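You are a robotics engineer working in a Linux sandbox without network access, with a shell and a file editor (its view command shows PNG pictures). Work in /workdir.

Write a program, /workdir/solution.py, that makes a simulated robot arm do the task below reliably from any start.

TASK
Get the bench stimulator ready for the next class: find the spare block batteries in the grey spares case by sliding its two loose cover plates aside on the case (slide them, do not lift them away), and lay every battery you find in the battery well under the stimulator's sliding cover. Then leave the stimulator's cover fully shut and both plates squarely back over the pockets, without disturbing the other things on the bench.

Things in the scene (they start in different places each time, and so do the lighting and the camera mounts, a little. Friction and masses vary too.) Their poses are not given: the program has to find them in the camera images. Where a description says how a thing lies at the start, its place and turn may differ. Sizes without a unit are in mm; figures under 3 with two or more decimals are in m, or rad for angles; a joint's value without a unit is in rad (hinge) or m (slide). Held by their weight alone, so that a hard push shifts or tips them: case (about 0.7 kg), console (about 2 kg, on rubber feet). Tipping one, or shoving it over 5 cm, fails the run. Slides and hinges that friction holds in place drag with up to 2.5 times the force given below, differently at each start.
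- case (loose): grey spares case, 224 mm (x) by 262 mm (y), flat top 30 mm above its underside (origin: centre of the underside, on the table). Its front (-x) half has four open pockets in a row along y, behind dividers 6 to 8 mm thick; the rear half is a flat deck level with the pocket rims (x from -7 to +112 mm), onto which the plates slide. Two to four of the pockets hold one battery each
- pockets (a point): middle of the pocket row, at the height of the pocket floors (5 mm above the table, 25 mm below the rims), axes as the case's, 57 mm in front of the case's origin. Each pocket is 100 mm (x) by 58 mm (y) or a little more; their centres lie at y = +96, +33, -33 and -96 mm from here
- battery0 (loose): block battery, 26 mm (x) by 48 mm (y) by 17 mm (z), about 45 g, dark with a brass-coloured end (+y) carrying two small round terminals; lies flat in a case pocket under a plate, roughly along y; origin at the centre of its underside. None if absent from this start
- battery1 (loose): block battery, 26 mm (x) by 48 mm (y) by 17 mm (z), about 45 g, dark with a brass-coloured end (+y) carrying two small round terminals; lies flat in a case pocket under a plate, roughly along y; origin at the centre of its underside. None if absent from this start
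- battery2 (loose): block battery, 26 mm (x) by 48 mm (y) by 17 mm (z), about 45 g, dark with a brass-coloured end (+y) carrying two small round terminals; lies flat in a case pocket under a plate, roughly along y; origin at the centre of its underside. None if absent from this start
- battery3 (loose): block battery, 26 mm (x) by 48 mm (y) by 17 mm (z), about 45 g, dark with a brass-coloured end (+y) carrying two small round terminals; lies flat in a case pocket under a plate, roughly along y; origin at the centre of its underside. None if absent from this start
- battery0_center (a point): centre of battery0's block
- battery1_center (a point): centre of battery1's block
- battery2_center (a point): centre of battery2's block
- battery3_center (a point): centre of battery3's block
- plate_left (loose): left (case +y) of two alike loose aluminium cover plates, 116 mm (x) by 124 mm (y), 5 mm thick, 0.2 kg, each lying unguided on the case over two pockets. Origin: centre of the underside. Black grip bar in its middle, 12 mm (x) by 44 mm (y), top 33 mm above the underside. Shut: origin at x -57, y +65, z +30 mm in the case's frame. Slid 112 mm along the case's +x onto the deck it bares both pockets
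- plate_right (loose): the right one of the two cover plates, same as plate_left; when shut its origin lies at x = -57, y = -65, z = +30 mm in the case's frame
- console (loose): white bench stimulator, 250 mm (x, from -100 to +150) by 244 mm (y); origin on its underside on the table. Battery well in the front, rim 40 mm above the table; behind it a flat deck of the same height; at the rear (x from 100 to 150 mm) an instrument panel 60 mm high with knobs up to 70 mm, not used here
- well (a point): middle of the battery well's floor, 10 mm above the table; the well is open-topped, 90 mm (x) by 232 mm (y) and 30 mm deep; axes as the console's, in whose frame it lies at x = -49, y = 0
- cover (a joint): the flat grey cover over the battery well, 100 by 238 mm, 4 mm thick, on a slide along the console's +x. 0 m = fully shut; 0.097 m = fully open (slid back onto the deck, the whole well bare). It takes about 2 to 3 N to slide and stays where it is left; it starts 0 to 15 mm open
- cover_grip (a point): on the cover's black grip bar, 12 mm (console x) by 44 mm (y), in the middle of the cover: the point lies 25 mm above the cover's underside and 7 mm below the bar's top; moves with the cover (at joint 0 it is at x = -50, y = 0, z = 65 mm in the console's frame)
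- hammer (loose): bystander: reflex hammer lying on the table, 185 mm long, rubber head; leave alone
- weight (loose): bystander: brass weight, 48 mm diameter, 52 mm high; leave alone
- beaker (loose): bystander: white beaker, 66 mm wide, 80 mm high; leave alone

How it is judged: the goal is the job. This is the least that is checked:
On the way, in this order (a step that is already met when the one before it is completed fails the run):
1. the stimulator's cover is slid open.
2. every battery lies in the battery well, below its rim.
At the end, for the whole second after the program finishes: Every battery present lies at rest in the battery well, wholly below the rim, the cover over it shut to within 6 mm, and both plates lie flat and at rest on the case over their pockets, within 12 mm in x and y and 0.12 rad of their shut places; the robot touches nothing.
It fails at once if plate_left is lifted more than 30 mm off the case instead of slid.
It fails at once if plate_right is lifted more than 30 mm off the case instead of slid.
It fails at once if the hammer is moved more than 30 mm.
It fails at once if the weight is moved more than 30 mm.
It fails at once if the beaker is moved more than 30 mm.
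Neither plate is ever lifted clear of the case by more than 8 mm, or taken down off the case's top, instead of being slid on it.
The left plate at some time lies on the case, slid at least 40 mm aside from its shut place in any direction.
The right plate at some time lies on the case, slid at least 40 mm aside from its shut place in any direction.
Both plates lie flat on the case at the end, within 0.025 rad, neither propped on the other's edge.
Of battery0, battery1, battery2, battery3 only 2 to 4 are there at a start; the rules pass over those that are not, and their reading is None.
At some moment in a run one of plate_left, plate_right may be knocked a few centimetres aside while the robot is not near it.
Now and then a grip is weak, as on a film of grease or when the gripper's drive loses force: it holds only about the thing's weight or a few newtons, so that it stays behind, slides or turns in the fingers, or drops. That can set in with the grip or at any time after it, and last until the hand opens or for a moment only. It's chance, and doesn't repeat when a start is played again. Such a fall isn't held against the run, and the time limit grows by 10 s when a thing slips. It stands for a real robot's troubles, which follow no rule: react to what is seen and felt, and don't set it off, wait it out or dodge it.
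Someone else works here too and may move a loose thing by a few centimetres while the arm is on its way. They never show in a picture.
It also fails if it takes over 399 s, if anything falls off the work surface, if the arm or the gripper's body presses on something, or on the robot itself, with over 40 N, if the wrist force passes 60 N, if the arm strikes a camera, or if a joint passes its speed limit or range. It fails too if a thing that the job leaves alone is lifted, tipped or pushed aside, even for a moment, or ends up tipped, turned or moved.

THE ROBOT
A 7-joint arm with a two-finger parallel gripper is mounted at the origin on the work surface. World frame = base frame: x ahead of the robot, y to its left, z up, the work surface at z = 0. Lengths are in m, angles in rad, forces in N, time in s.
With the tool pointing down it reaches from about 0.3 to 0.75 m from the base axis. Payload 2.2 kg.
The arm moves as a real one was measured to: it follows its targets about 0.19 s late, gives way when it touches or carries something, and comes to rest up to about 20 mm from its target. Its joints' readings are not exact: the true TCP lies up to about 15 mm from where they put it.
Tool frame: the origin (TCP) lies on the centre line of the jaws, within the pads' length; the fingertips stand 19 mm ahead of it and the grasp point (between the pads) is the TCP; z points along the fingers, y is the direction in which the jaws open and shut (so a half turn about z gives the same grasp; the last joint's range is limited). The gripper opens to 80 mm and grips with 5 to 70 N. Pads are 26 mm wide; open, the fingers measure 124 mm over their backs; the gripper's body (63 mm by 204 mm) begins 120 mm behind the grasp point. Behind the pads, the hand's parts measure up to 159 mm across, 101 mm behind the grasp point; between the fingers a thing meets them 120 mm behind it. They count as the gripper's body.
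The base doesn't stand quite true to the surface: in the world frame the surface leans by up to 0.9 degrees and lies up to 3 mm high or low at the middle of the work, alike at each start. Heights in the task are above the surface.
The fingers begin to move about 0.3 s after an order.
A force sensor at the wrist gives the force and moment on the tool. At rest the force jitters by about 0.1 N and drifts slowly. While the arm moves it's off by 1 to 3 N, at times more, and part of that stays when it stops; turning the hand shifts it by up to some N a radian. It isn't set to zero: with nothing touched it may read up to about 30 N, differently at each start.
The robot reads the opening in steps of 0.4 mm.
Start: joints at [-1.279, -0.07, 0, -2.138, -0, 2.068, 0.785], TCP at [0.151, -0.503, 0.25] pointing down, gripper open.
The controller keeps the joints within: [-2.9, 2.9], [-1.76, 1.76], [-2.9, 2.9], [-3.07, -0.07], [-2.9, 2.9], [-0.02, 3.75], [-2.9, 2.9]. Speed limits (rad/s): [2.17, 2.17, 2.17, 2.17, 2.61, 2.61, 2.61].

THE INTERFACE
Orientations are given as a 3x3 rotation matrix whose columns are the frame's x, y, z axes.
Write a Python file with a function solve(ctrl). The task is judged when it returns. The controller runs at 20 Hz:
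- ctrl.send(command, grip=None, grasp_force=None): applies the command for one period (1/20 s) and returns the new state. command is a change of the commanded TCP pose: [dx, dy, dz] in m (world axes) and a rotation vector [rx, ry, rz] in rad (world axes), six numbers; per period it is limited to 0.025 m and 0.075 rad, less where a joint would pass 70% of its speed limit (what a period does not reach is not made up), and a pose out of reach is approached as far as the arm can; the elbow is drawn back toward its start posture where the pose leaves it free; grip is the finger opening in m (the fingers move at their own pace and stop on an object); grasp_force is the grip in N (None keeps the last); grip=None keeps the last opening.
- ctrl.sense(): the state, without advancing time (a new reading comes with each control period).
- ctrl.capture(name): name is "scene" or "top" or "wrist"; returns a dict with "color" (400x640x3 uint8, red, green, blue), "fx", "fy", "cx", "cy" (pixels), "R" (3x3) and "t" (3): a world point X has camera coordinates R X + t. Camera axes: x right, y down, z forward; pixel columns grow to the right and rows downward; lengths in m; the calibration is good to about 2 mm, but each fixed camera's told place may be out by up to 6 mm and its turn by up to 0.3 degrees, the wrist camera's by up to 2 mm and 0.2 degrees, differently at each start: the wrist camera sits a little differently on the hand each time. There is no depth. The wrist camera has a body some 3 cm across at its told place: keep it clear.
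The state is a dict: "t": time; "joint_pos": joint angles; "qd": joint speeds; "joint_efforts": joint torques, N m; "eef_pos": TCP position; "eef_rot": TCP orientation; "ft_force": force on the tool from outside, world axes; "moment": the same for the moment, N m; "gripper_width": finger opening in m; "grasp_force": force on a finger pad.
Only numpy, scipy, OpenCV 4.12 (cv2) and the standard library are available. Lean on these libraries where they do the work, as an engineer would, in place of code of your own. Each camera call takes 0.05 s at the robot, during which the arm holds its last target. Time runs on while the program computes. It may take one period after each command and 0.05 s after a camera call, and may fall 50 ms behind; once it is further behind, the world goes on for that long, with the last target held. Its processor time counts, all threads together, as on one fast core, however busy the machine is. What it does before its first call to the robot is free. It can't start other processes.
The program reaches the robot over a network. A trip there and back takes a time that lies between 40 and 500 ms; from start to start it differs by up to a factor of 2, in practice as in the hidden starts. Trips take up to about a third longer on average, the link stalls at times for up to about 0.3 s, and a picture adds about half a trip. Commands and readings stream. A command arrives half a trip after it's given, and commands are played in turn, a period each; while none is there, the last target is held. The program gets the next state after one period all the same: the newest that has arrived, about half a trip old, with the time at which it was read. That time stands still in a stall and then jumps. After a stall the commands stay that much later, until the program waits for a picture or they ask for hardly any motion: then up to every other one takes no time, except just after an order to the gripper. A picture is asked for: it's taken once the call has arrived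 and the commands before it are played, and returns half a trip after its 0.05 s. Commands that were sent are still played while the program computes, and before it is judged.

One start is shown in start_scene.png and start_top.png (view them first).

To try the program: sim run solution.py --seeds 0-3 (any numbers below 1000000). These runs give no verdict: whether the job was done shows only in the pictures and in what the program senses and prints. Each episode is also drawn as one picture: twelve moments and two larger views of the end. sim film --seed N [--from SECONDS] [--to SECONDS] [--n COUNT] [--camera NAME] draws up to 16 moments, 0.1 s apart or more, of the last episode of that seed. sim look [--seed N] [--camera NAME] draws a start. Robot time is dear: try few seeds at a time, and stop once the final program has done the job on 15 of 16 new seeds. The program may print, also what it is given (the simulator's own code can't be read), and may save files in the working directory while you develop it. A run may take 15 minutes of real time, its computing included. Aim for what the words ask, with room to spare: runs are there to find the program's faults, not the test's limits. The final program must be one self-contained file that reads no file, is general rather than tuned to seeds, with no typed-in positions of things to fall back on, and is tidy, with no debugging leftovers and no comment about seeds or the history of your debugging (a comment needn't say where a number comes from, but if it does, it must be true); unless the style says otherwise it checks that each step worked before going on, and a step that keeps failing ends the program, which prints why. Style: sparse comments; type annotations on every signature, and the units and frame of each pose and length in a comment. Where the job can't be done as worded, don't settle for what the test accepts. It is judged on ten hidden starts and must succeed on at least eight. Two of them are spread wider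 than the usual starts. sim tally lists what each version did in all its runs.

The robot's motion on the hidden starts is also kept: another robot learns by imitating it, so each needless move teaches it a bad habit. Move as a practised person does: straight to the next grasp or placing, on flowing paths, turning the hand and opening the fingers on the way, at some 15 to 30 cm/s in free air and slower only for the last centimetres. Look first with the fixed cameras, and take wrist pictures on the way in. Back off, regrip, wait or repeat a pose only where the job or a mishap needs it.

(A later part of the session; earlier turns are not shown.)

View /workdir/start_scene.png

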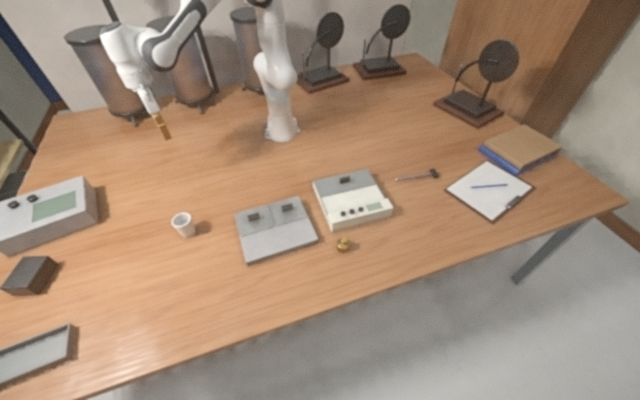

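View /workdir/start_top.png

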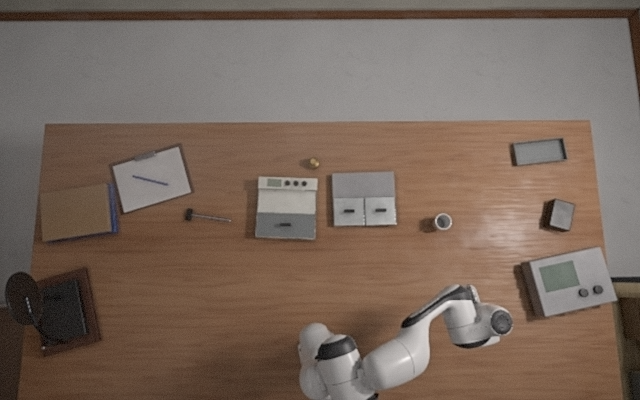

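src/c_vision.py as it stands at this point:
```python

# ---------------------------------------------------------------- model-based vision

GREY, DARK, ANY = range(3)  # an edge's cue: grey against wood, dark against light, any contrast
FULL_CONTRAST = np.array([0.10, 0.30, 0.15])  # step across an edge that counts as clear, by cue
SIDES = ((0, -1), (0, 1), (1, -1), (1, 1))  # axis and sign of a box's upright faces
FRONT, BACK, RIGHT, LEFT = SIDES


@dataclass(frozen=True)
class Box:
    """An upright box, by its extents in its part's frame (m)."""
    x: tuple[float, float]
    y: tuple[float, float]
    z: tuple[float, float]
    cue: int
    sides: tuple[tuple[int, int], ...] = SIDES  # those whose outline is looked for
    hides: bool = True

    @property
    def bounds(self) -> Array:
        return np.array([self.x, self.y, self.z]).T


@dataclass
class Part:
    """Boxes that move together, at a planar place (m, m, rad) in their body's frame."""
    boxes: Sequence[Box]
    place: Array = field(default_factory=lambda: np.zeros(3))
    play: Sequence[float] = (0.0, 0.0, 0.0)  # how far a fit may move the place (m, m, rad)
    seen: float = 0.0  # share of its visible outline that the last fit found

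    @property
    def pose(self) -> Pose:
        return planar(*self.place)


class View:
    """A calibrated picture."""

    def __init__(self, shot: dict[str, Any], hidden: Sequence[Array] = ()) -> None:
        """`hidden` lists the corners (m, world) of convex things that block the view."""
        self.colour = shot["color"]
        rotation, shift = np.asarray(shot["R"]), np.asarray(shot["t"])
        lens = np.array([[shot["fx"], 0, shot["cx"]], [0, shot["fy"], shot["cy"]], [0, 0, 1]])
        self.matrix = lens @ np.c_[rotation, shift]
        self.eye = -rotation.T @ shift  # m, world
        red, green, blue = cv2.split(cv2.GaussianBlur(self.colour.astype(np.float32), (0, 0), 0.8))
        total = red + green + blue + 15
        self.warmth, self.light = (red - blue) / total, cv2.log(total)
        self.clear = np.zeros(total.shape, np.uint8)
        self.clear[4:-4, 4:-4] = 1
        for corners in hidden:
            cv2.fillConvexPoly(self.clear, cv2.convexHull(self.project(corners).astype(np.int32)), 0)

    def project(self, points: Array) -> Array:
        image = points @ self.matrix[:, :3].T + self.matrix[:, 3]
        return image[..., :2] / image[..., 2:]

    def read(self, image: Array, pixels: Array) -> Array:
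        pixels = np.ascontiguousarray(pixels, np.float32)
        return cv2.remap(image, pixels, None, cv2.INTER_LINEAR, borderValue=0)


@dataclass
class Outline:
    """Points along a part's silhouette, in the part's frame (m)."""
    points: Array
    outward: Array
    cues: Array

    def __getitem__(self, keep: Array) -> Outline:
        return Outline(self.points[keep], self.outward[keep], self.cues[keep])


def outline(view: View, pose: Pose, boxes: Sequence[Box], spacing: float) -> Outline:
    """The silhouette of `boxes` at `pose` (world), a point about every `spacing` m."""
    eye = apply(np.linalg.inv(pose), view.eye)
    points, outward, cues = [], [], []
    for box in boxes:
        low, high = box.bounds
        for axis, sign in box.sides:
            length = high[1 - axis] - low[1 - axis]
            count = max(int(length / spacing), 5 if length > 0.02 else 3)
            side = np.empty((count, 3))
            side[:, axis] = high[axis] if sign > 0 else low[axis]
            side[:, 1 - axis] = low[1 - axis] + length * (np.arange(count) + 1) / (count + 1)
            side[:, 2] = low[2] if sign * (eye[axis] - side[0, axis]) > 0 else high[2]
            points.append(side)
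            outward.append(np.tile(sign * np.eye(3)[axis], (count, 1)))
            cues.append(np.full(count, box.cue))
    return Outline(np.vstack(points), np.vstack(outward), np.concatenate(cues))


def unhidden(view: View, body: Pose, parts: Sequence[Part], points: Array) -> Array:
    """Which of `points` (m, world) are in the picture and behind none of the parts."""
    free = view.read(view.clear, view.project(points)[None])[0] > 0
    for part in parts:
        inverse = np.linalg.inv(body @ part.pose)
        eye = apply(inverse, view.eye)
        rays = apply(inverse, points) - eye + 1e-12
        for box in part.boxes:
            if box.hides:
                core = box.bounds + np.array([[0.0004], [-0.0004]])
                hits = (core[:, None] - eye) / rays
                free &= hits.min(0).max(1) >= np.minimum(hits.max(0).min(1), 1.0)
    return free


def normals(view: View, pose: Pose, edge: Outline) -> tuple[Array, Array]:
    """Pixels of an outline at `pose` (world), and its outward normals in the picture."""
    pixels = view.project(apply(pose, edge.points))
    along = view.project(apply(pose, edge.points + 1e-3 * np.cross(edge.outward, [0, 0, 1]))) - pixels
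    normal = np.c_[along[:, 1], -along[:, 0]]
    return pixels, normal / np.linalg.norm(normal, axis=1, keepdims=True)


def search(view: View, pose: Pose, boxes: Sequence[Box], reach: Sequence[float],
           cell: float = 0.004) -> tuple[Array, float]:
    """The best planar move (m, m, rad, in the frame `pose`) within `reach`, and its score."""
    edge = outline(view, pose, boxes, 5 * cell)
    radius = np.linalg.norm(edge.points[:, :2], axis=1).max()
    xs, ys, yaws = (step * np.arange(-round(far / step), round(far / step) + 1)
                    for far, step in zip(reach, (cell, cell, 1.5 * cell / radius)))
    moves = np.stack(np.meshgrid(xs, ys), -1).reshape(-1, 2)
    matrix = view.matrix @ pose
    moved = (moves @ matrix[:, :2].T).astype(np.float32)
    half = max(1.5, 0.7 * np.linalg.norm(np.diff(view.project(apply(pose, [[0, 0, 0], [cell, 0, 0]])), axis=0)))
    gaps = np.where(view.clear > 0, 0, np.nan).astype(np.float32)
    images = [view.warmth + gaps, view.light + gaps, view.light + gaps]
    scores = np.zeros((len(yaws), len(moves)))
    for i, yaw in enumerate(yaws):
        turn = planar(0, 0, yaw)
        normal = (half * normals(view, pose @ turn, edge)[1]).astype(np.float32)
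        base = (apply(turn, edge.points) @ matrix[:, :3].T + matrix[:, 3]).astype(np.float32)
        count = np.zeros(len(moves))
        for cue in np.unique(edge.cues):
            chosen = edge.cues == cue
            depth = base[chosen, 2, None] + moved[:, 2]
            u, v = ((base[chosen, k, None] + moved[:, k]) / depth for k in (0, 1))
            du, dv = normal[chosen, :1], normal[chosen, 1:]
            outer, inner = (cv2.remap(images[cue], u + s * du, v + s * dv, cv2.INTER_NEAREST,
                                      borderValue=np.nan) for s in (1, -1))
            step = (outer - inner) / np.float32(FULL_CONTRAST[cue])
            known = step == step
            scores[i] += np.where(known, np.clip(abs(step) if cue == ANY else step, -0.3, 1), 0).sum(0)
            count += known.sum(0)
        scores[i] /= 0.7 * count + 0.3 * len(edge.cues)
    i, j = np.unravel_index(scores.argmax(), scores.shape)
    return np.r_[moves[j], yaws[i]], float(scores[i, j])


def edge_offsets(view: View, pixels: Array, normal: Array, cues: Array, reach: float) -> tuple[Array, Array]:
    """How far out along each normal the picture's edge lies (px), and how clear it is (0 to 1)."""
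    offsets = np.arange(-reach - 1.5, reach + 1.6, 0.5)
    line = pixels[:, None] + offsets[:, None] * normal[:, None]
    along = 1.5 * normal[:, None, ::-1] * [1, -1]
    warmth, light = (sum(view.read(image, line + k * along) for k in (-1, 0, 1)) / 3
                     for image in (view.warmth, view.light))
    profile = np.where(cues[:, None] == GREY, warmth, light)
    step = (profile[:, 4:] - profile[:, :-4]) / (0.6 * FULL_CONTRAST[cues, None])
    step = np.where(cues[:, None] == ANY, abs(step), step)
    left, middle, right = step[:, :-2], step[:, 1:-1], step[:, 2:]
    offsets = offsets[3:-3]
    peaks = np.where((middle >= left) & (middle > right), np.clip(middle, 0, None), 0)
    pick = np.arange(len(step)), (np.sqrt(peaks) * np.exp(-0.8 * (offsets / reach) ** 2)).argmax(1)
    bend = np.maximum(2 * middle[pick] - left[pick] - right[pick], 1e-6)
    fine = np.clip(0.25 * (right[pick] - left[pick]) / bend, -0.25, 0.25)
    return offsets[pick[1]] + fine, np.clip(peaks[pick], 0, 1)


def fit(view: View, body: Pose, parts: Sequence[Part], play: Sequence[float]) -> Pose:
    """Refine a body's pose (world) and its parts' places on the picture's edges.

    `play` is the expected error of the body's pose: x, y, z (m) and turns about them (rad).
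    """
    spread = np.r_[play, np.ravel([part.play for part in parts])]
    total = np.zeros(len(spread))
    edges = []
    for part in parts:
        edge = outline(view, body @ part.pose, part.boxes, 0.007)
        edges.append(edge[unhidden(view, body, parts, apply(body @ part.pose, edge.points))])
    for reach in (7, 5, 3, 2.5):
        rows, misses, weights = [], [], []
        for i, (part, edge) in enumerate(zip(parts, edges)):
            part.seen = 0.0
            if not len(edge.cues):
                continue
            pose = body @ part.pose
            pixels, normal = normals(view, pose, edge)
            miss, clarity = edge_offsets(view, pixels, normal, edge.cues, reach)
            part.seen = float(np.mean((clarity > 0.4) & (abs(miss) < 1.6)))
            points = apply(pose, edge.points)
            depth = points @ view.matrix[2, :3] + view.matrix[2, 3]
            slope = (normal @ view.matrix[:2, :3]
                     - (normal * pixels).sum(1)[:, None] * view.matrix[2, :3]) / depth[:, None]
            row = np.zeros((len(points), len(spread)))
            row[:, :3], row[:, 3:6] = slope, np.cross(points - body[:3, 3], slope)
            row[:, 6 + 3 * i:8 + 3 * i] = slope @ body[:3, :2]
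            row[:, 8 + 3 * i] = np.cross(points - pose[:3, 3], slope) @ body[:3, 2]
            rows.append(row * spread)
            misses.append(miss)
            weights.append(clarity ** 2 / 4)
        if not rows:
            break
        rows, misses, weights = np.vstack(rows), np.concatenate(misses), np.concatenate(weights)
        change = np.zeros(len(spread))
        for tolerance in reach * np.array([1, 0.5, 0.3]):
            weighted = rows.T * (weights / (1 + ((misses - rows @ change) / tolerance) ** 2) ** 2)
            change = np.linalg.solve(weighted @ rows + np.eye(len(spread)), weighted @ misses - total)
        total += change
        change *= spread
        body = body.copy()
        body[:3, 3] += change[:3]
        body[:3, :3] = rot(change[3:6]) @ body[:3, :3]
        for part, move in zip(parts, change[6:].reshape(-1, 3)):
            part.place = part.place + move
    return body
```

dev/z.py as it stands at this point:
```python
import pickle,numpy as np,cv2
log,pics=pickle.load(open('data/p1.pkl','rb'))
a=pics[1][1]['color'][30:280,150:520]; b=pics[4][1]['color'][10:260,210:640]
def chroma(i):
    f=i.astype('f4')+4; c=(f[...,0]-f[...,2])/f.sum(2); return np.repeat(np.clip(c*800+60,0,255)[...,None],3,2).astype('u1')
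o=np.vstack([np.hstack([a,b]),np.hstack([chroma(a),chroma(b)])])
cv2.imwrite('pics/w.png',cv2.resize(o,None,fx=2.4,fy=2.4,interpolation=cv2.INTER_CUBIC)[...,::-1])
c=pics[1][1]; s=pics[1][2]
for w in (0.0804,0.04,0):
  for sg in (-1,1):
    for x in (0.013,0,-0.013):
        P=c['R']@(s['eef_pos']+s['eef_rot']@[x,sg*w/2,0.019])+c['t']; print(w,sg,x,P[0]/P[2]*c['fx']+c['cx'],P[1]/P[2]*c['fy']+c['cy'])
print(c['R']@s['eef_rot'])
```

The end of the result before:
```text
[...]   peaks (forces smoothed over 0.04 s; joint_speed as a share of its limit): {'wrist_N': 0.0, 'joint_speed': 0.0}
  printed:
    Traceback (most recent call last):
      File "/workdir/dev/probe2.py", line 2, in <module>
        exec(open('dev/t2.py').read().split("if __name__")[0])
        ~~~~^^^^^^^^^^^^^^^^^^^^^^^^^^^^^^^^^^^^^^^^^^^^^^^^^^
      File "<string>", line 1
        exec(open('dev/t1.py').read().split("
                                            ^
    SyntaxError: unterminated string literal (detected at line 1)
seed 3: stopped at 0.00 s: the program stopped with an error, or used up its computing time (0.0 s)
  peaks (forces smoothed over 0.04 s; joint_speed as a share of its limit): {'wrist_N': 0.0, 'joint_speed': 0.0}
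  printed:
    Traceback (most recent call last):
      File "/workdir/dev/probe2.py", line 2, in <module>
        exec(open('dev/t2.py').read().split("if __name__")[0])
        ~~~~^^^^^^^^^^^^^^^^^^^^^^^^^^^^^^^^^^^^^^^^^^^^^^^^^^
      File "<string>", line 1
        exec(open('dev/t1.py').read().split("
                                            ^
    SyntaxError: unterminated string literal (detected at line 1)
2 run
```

```bash
cd /workdir; sed -i '1s/.*/exec(open("dev\/t1.py").read().split("\\nif __name__")[0])/' dev/t2.py; sed -i "2s/.*/exec(open('dev\/t2.py').read().split('\\\\nif __name__')[0])/" dev/probe2.py; python3 -c "exec(open('dev/probe2.py').read())" && sim run dev/probe2.py --seeds 2-3
```

```text
Traceback (most recent call last):
  File "<string>", line 1, in <module>
    exec(open('dev/probe2.py').read())
    ~~~~^^^^^^^^^^^^^^^^^^^^^^^^^^^^^^
  File "<string>", line 2, in <module>
  File "<string>", line 1, in <module>
    exec(open('dev/probe2.py').read())
    ~~~~^^^^^^^^^^^^^^^^^^^^^^^^^^^^^^
  File "<string>", line 2, in <module>
  File "<string>", line 80, in <module>
AttributeError: 'NoneType' object has no attribute '__dict__'. Did you mean: '__dir__'?
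```

```bash
cd /workdir; sed -i '/from __future__/,+1d' src/a_head.py; sed -i 's/def __getitem__(self, keep: Array) -> Outline:/def __getitem__(self, keep: Array) -> "Outline":/' src/c_vision.py; python3 -c "exec(open('dev/probe2.py').read())" && sim run dev/probe2.py --seeds 2-3
```

```text
seed 2: ran (43.44 s, 0.06 s of it while the program computed)
  peaks (forces smoothed over 0.04 s; joint_speed as a share of its limit): {'wrist_N': 7.99, 'joint_speed': 0.58}; upsets: ['console was moved 19 mm at 2.4 s']
  printed:
    look [ 546.  -287.7    5.6] [-1.1 -0.4 -5.7] [(array([0., 0., 0.]), 1.0), (array([5.8, 0. , 0. ]), 0.89)]
    grip 5.10 [-1.3 -0.3 -3.2] [0.1 0.  0. ] [ -0.4  -3.3 -11.7] 10.974
    slid 7.05 [-12.5  -2.   -2.8] [0.3 1.6 0.1] [ -5.4  -3.4 -13.5] 10.974
    open 7.67 [-11.   -1.5  -2.3] [ 0.4  1.4 -0. ] [ -0.8  -3.5 -14.2] 16.992
    look [ 547.8 -288.     7.1] [-0.6 -0.4 -5.9] [(array([0., 0., 0.]), 1.0), (array([100.5,   0. ,   0. ]), 0.0)]
    look [ 542.6 -288.8    6.6] [-0.8  0.  -5.8] [(array([0., 0., 0.]), 1.0), (array([101.2,   0. ,   0. ]), 0.0)]
    pre 12.68 [-2.7  0.7 -6. ] [0.3 0.2 0. ] [ -0.5  -3.6 -13.8] 0.354
    touch 14.47 [-1.8  0.4  7.5] [ 0.3 -0.  -0. ] [-2.6 -1.7 -6.7] 0.354
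       tip above surface -2.5444373650232808
    look [653.1 225.9   9. ] [ 0.6  0.5 -5.2] [(array([0., 0., 0.]), 1.0), (array([-58.3,  65.3,  -3.6]), 0.74), (array([-46.9, -61.9,  -2.1]), 0.56)]
    grip 20.83 [ 1.   0.2 -3.6] [0.  0.  0.1] [ -1.3  -3.8 -12.8] 10.974
    slid 22.88 [ 0.6 -2.4 -1.3] [-0.1  0.1 -0. ] [ -1.1  -3.8 -13.7] 10.974
    open 23.53 [ 0.9 -1.9 -1.2] [-0.2  0.   0. ] [ -0.8  -3.9 -13.7] 10.974
    look [645.5 224.3  12.9] [ 0.1  0.5 -5.9] [(array([0., 0., 0.]), 0.75), (array([49.1, 66.6, 12.8]), 0.65), (array([-53.2, -64.5, -21.8]), 0.55)]
    grip 27.98 [ 1.1 -2.4 -1.8] [-0.  0. -0.] [ -0.7  -3.6 -13.6] 10.62
    slid 30.04 [ 0.4 -2.4  0.3] [-0.1  0.1 -0. ] [ -1.5  -3.7 -13.2] 10.62
    open 30.63 [ 0.4 -2.4  0.3] [-0.1  0.1 -0. ] [ -1.1  -3.5 -13.9] 14.514
    look [642.5 222.2   7. ] [-0.1 -0.5 -5.1] [(array([0., 0., 0.]), 0.85), (array([50.9, 70.1,  0.8]), 0.96), (array([ 60. , -61.7, -10. ]), 0.88)]
    look [660.1 222.9   8.4] [ 0.2 -0.3 -5.4] [(array([0., 0., 0.]), 0.5), (array([49.9, 69.6,  3.5]), 0.85), (array([ 57.8, -61.7,  -2.6]), 0.47)]
    look [660.2 225.   13.7] [ 0.9  1.3 -5. ] [(array([0., 0., 0.]), 0.75), (array([50.1, 67.7, -2.1]), 0.89), (array([ 54.4, -58. ,  -7.2]), 0.74)]
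    look [660.8 223.8  14.4] [ 0.   1.1 -5.9] [(array([0., 0., 0.]), 0.84), (array([50.2, 69.4,  1.8]), 0.88), (array([ 53.5, -58. ,  -6.2]), 0.2)]
    pre 37.93 [-15.3   0.4   2.8] [ 0.6  0.5 -0.6] [ -0.7  -3.5 -13.5] 0.354
    touch 39.73 [-20.5   2.2  11.3] [ 1.1  0.2 -1.3] [  0.4  -3.4 -10.4] 0.354
       tip above surface 0.9193842779720712
    /workdir/data/p2_660.pkl
seed 3: ran (43.12 s, 0.12 s of it while the program computed)
  peaks (forces smoothed over 0.04 s; joint_speed as a share of its limit): {'wrist_N': 11.07, 'joint_speed': 0.48}; upsets: ['console was moved 25 mm at 3.3 s', 'plate_right knocked at 36.6 s']
  printed:
    look [567.  281.4   9.4] [-0.1 -0.3 -3.9] [(array([0., 0., 0.]), 1.0), (array([7.5, 0. , 0. ]), 0.42)]
    grip 6.41 [ 3.6 -0.9 -3. ] [ 0.1 -0.4  0.1] [ 6.1  0.1 -0.6] 10.974
    slid 8.31 [-6.9 -3.4 -2.6] [-0.5  1.   0.1] [ 0.3 -1.7  0.7] 10.974
    open 8.93 [-6.6 -3.4 -2.6] [-0.5  1.   0.1] [ 0.5 -1.7  0.9] 10.974
    look [565.3 280.8   9.3] [ 0.  -0.3 -6.9] [(array([0., 0., 0.]), 0.49), (array([95.9,  0. ,  0. ]), 0.44)]
    look [565.5 282.4   9.1] [-0.4 -0.7 -3.7] [(array([0., 0., 0.]), 1.0), (array([96.1,  0. ,  0. ]), 0.41)]
    pre 14.21 [-0.7 -3.8 -4.6] [-0.2  0.   0.1] [ 4.2 -0.2  0.2] 0.354
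    touch 16.02 [ 0.1 -2.7 10.7] [-0.  -0.1  0.1] [ 1.3 -1.7  8.7] 0.354
       tip above surface 0.6691409720355288
    look [ 552.9 -293.2    4.3] [-0.3 -0.3  3.3] [(array([0., 0., 0.]), 1.0), (array([-60.7,  64.2,  -4.9]), 0.87), (array([-56., -63.,  -4.]), 0.94)]
    grip 21.62 [-1.1  0.1 -2.1] [ 0.3  0.1 -0.1] [ 3.9 -0.1  2.1] 10.974
    slid 23.73 [-0.1  1.4 -1.2] [0.5 0.1 0. ] [ 4.   0.1 -0.1] 10.974
    open 24.39 [-0.1  1.3 -1.2] [ 0.5  0.1 -0. ] [ 4.3  0.1 -0.1] 12.39
    look [ 545.2 -297.5    2.2] [-1.1 -0.3  4.5] [(array([0., 0., 0.]), 0.76), (array([ 61.2,  70.2, -15.8]), 0.92), (array([-56.1, -63.2, -26.6]), 1.0)]
    grip 28.71 [-1.2 -0.4 -2.5] [0.2 0.2 0.1] [4.2 0.1 0.4] 10.974
    slid 30.78 [ 0.2  2.1 -1.8] [0.5 0.1 0.1] [ 4.  -0.1 -0.1] 10.974
    open 31.43 [ 0.2  2.1 -1.8] [0.5 0.1 0.1] [ 3.9 -0.2 -0.1] 12.036
    look [ 541.6 -300.    -2.5] [-1.  -0.9  3.6] [(array([0., 0., 0.]), 0.95), (array([63.9, 74.6, -6.1]), 1.0), (array([ 61.2, -67. ,   1.7]), 0.68)]
    look [ 566.3 -307.1  -16. ] [-0.9  0.4  3.3] [(array([0., 0., 0.]), 0.39), (array([61.4, 78.7, 13.8]), 0.51), (array([ 59.3, -60.7,   6.1]), 0.4)]
    look [ 562.3 -292.    -5.1] [-0.4 -0.3  3.2] [(array([0., 0., 0.]), 0.3), (array([ 60.9,  79.2, -23.4]), 0.33), (array([ 58.4, -61.3,   5.7]), 0.96)]
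    look [ 564.6 -295.9   -0.4] [-0.1 -0.6  3.4] [(array([0., 0., 0.]), 0.68), (array([ 59.1,  81.8, -11.1]), 0.57), (array([ 58.4, -61.3,   5.7]), 0.0)]
    pre 38.81 [-1.8  0.5 -2.1] [ 0.3  0.  -0.1] [ 4.5 -0.5  0.3] 0.354
    touch 40.58 [-1.5  0.  16.7] [ 0. -0.  0.] [ 1.7  0.5 10.5] 0.354
       tip above surface 6.684705959078038
    /workdir/data/p2_564.pkl
seed 2 drawn, picture: /workdir/pics/film_23_2.png
seed 3 drawn, picture: /workdir/pics/film_23_3.png
2 run
```

```bash
cd /workdir; cat > dev/z.py <<'E'
import pickle,numpy as np,cv2,sys
for n,f in enumerate(('data/p2_660.pkl','data/p2_564.pkl')):
    log,pics,*_=pickle.load(open(f,'rb'))
    ims=[c['color'] for i,c,s in pics]
    cv2.imwrite(f'pics/w{n}.png',np.vstack([np.hstack(ims[i:i+3]) for i in range(0,9,3)])[...,::-1])
E
python3 dev/z.py
```

View /workdir/pics/w0.png

View /workdir/pics/w1.png

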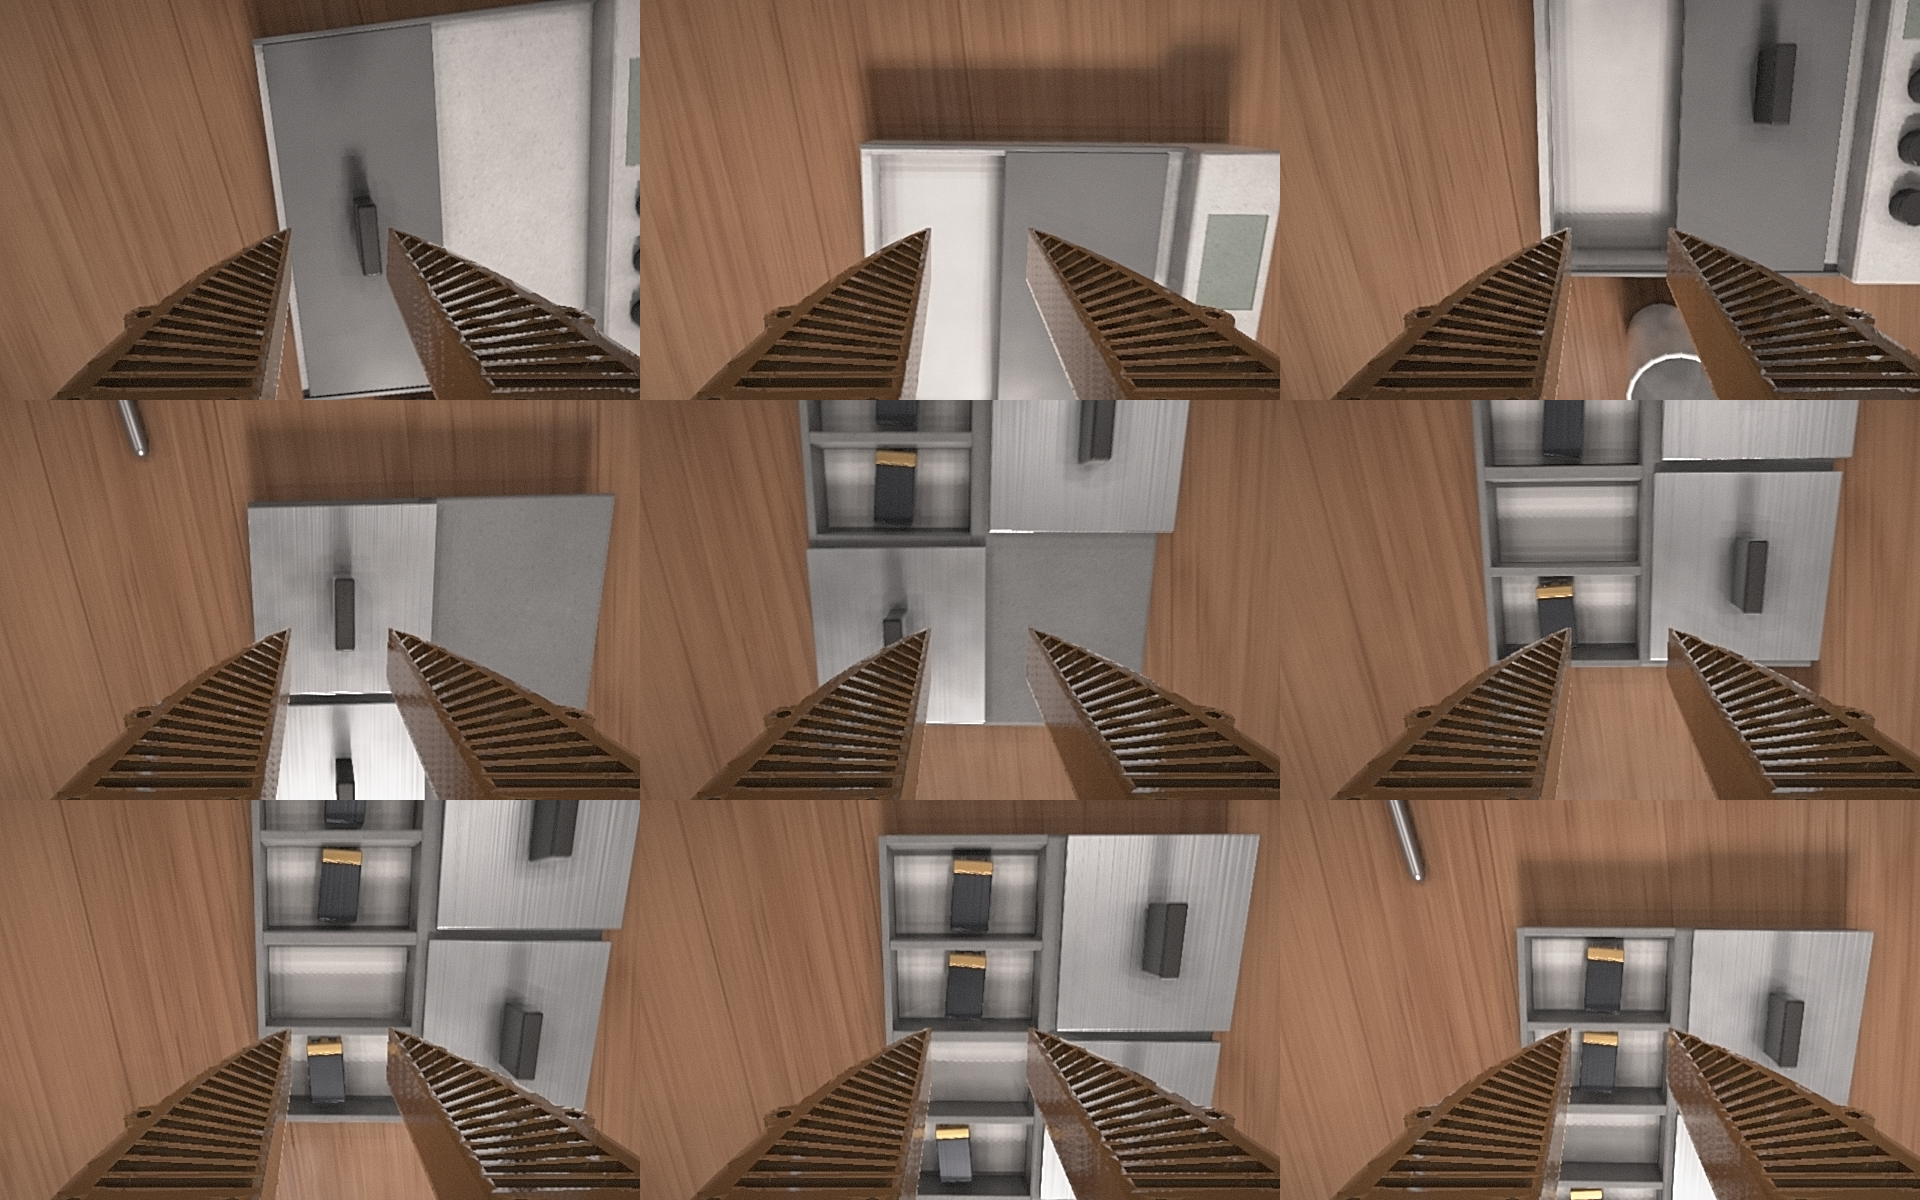

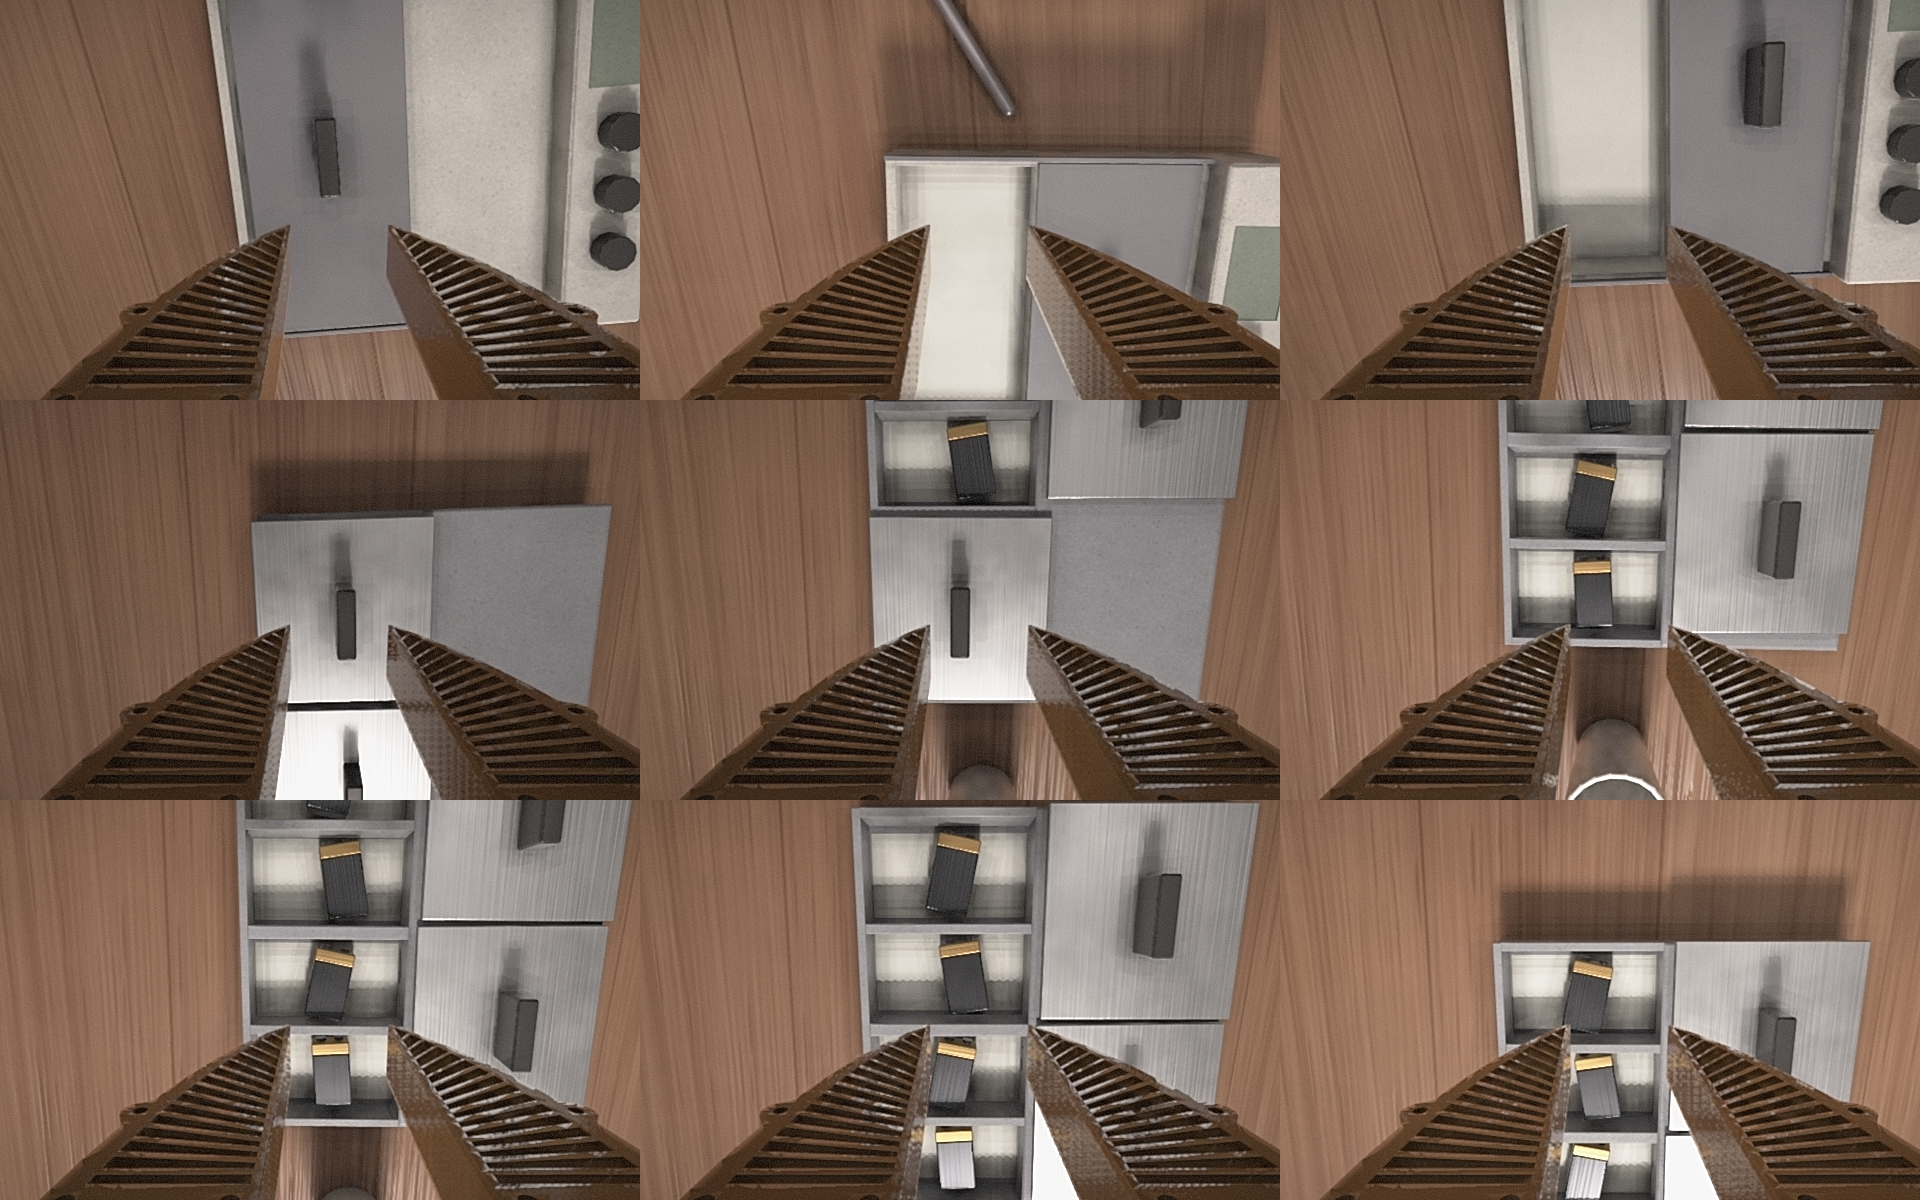

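```bash
cd /workdir; cat > dev/z.py <<'E'
exec(open("dev/t1.py").read().split("\nif __name__")[0])
def rect(v,body,z,xr,yr,res=0.00033):
    xs=np.arange(*xr,res); ys=np.arange(yr[1],yr[0],-res); X,Y=np.meshgrid(xs,ys)
    im=cv2.remap(v.colour,v.project(apply(body,np.stack([X,Y,X*0+z],-1))).astype('f4'),None,cv2.INTER_CUBIC)
    for x in np.arange(np.ceil(xr[0]*100),xr[1]*100):
        for y in np.arange(np.ceil(yr[0]*100),yr[1]*100):
            cv2.circle(im,(int(round((x/100-xr[0])/res)),int(round((yr[1]-y/100)/res))),3 if x%5==0 and y%5==0 else 1,(255,0,0),-1)
    return im
def pose(x,y,z,*r):
    T=np.eye(4);T[:3,:3]=rot(np.radians(r));T[:3,3]=np.array([x,y,z])/1e3;return T
log,pics,*_=pickle.load(open('data/p2_564.pkl','rb'))
ims=[]
for n in (7,6):
    i,c,s=pics[n]; v=View(c,fingers(c,s['gripper_width']))
    b=pose(552.9,-293.2,5.3,-.3,-.3,3.3); K=[Box((-.112,.112),(-.131,.131),(0,.03),GREY,(FRONT,LEFT,RIGHT),hides=False)]
    m,_=search(v,b,K,(.01,.01,.03),.002); b=fit(v,b@planar(*m),[Part(K)],(.01,.01,0,0,0,.05)); print(b[:3,3])
    ims.append(rect(v,b,.03,(-.125,.135),(-.14,.14)))
i2=[]
for n in (1,2):
    i,c,s=pics[n]; v=View(c,fingers(c,s['gripper_width']))
    b=pose(565.5,282.4,9.5,-.1,-.3,-3.8)
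    i2.append(rect(v,b,.044,(-.125,.135),(-.14,.14)))
cv2.imwrite('pics/w.png',np.vstack([np.hstack(ims),np.hstack(i2)])[...,::-1])
E
python3 dev/z.py
```

View /workdir/pics/w.png

```text
[ 0.5 -0.3  0. ]
[ 0.5 -0.3  0. ]
```

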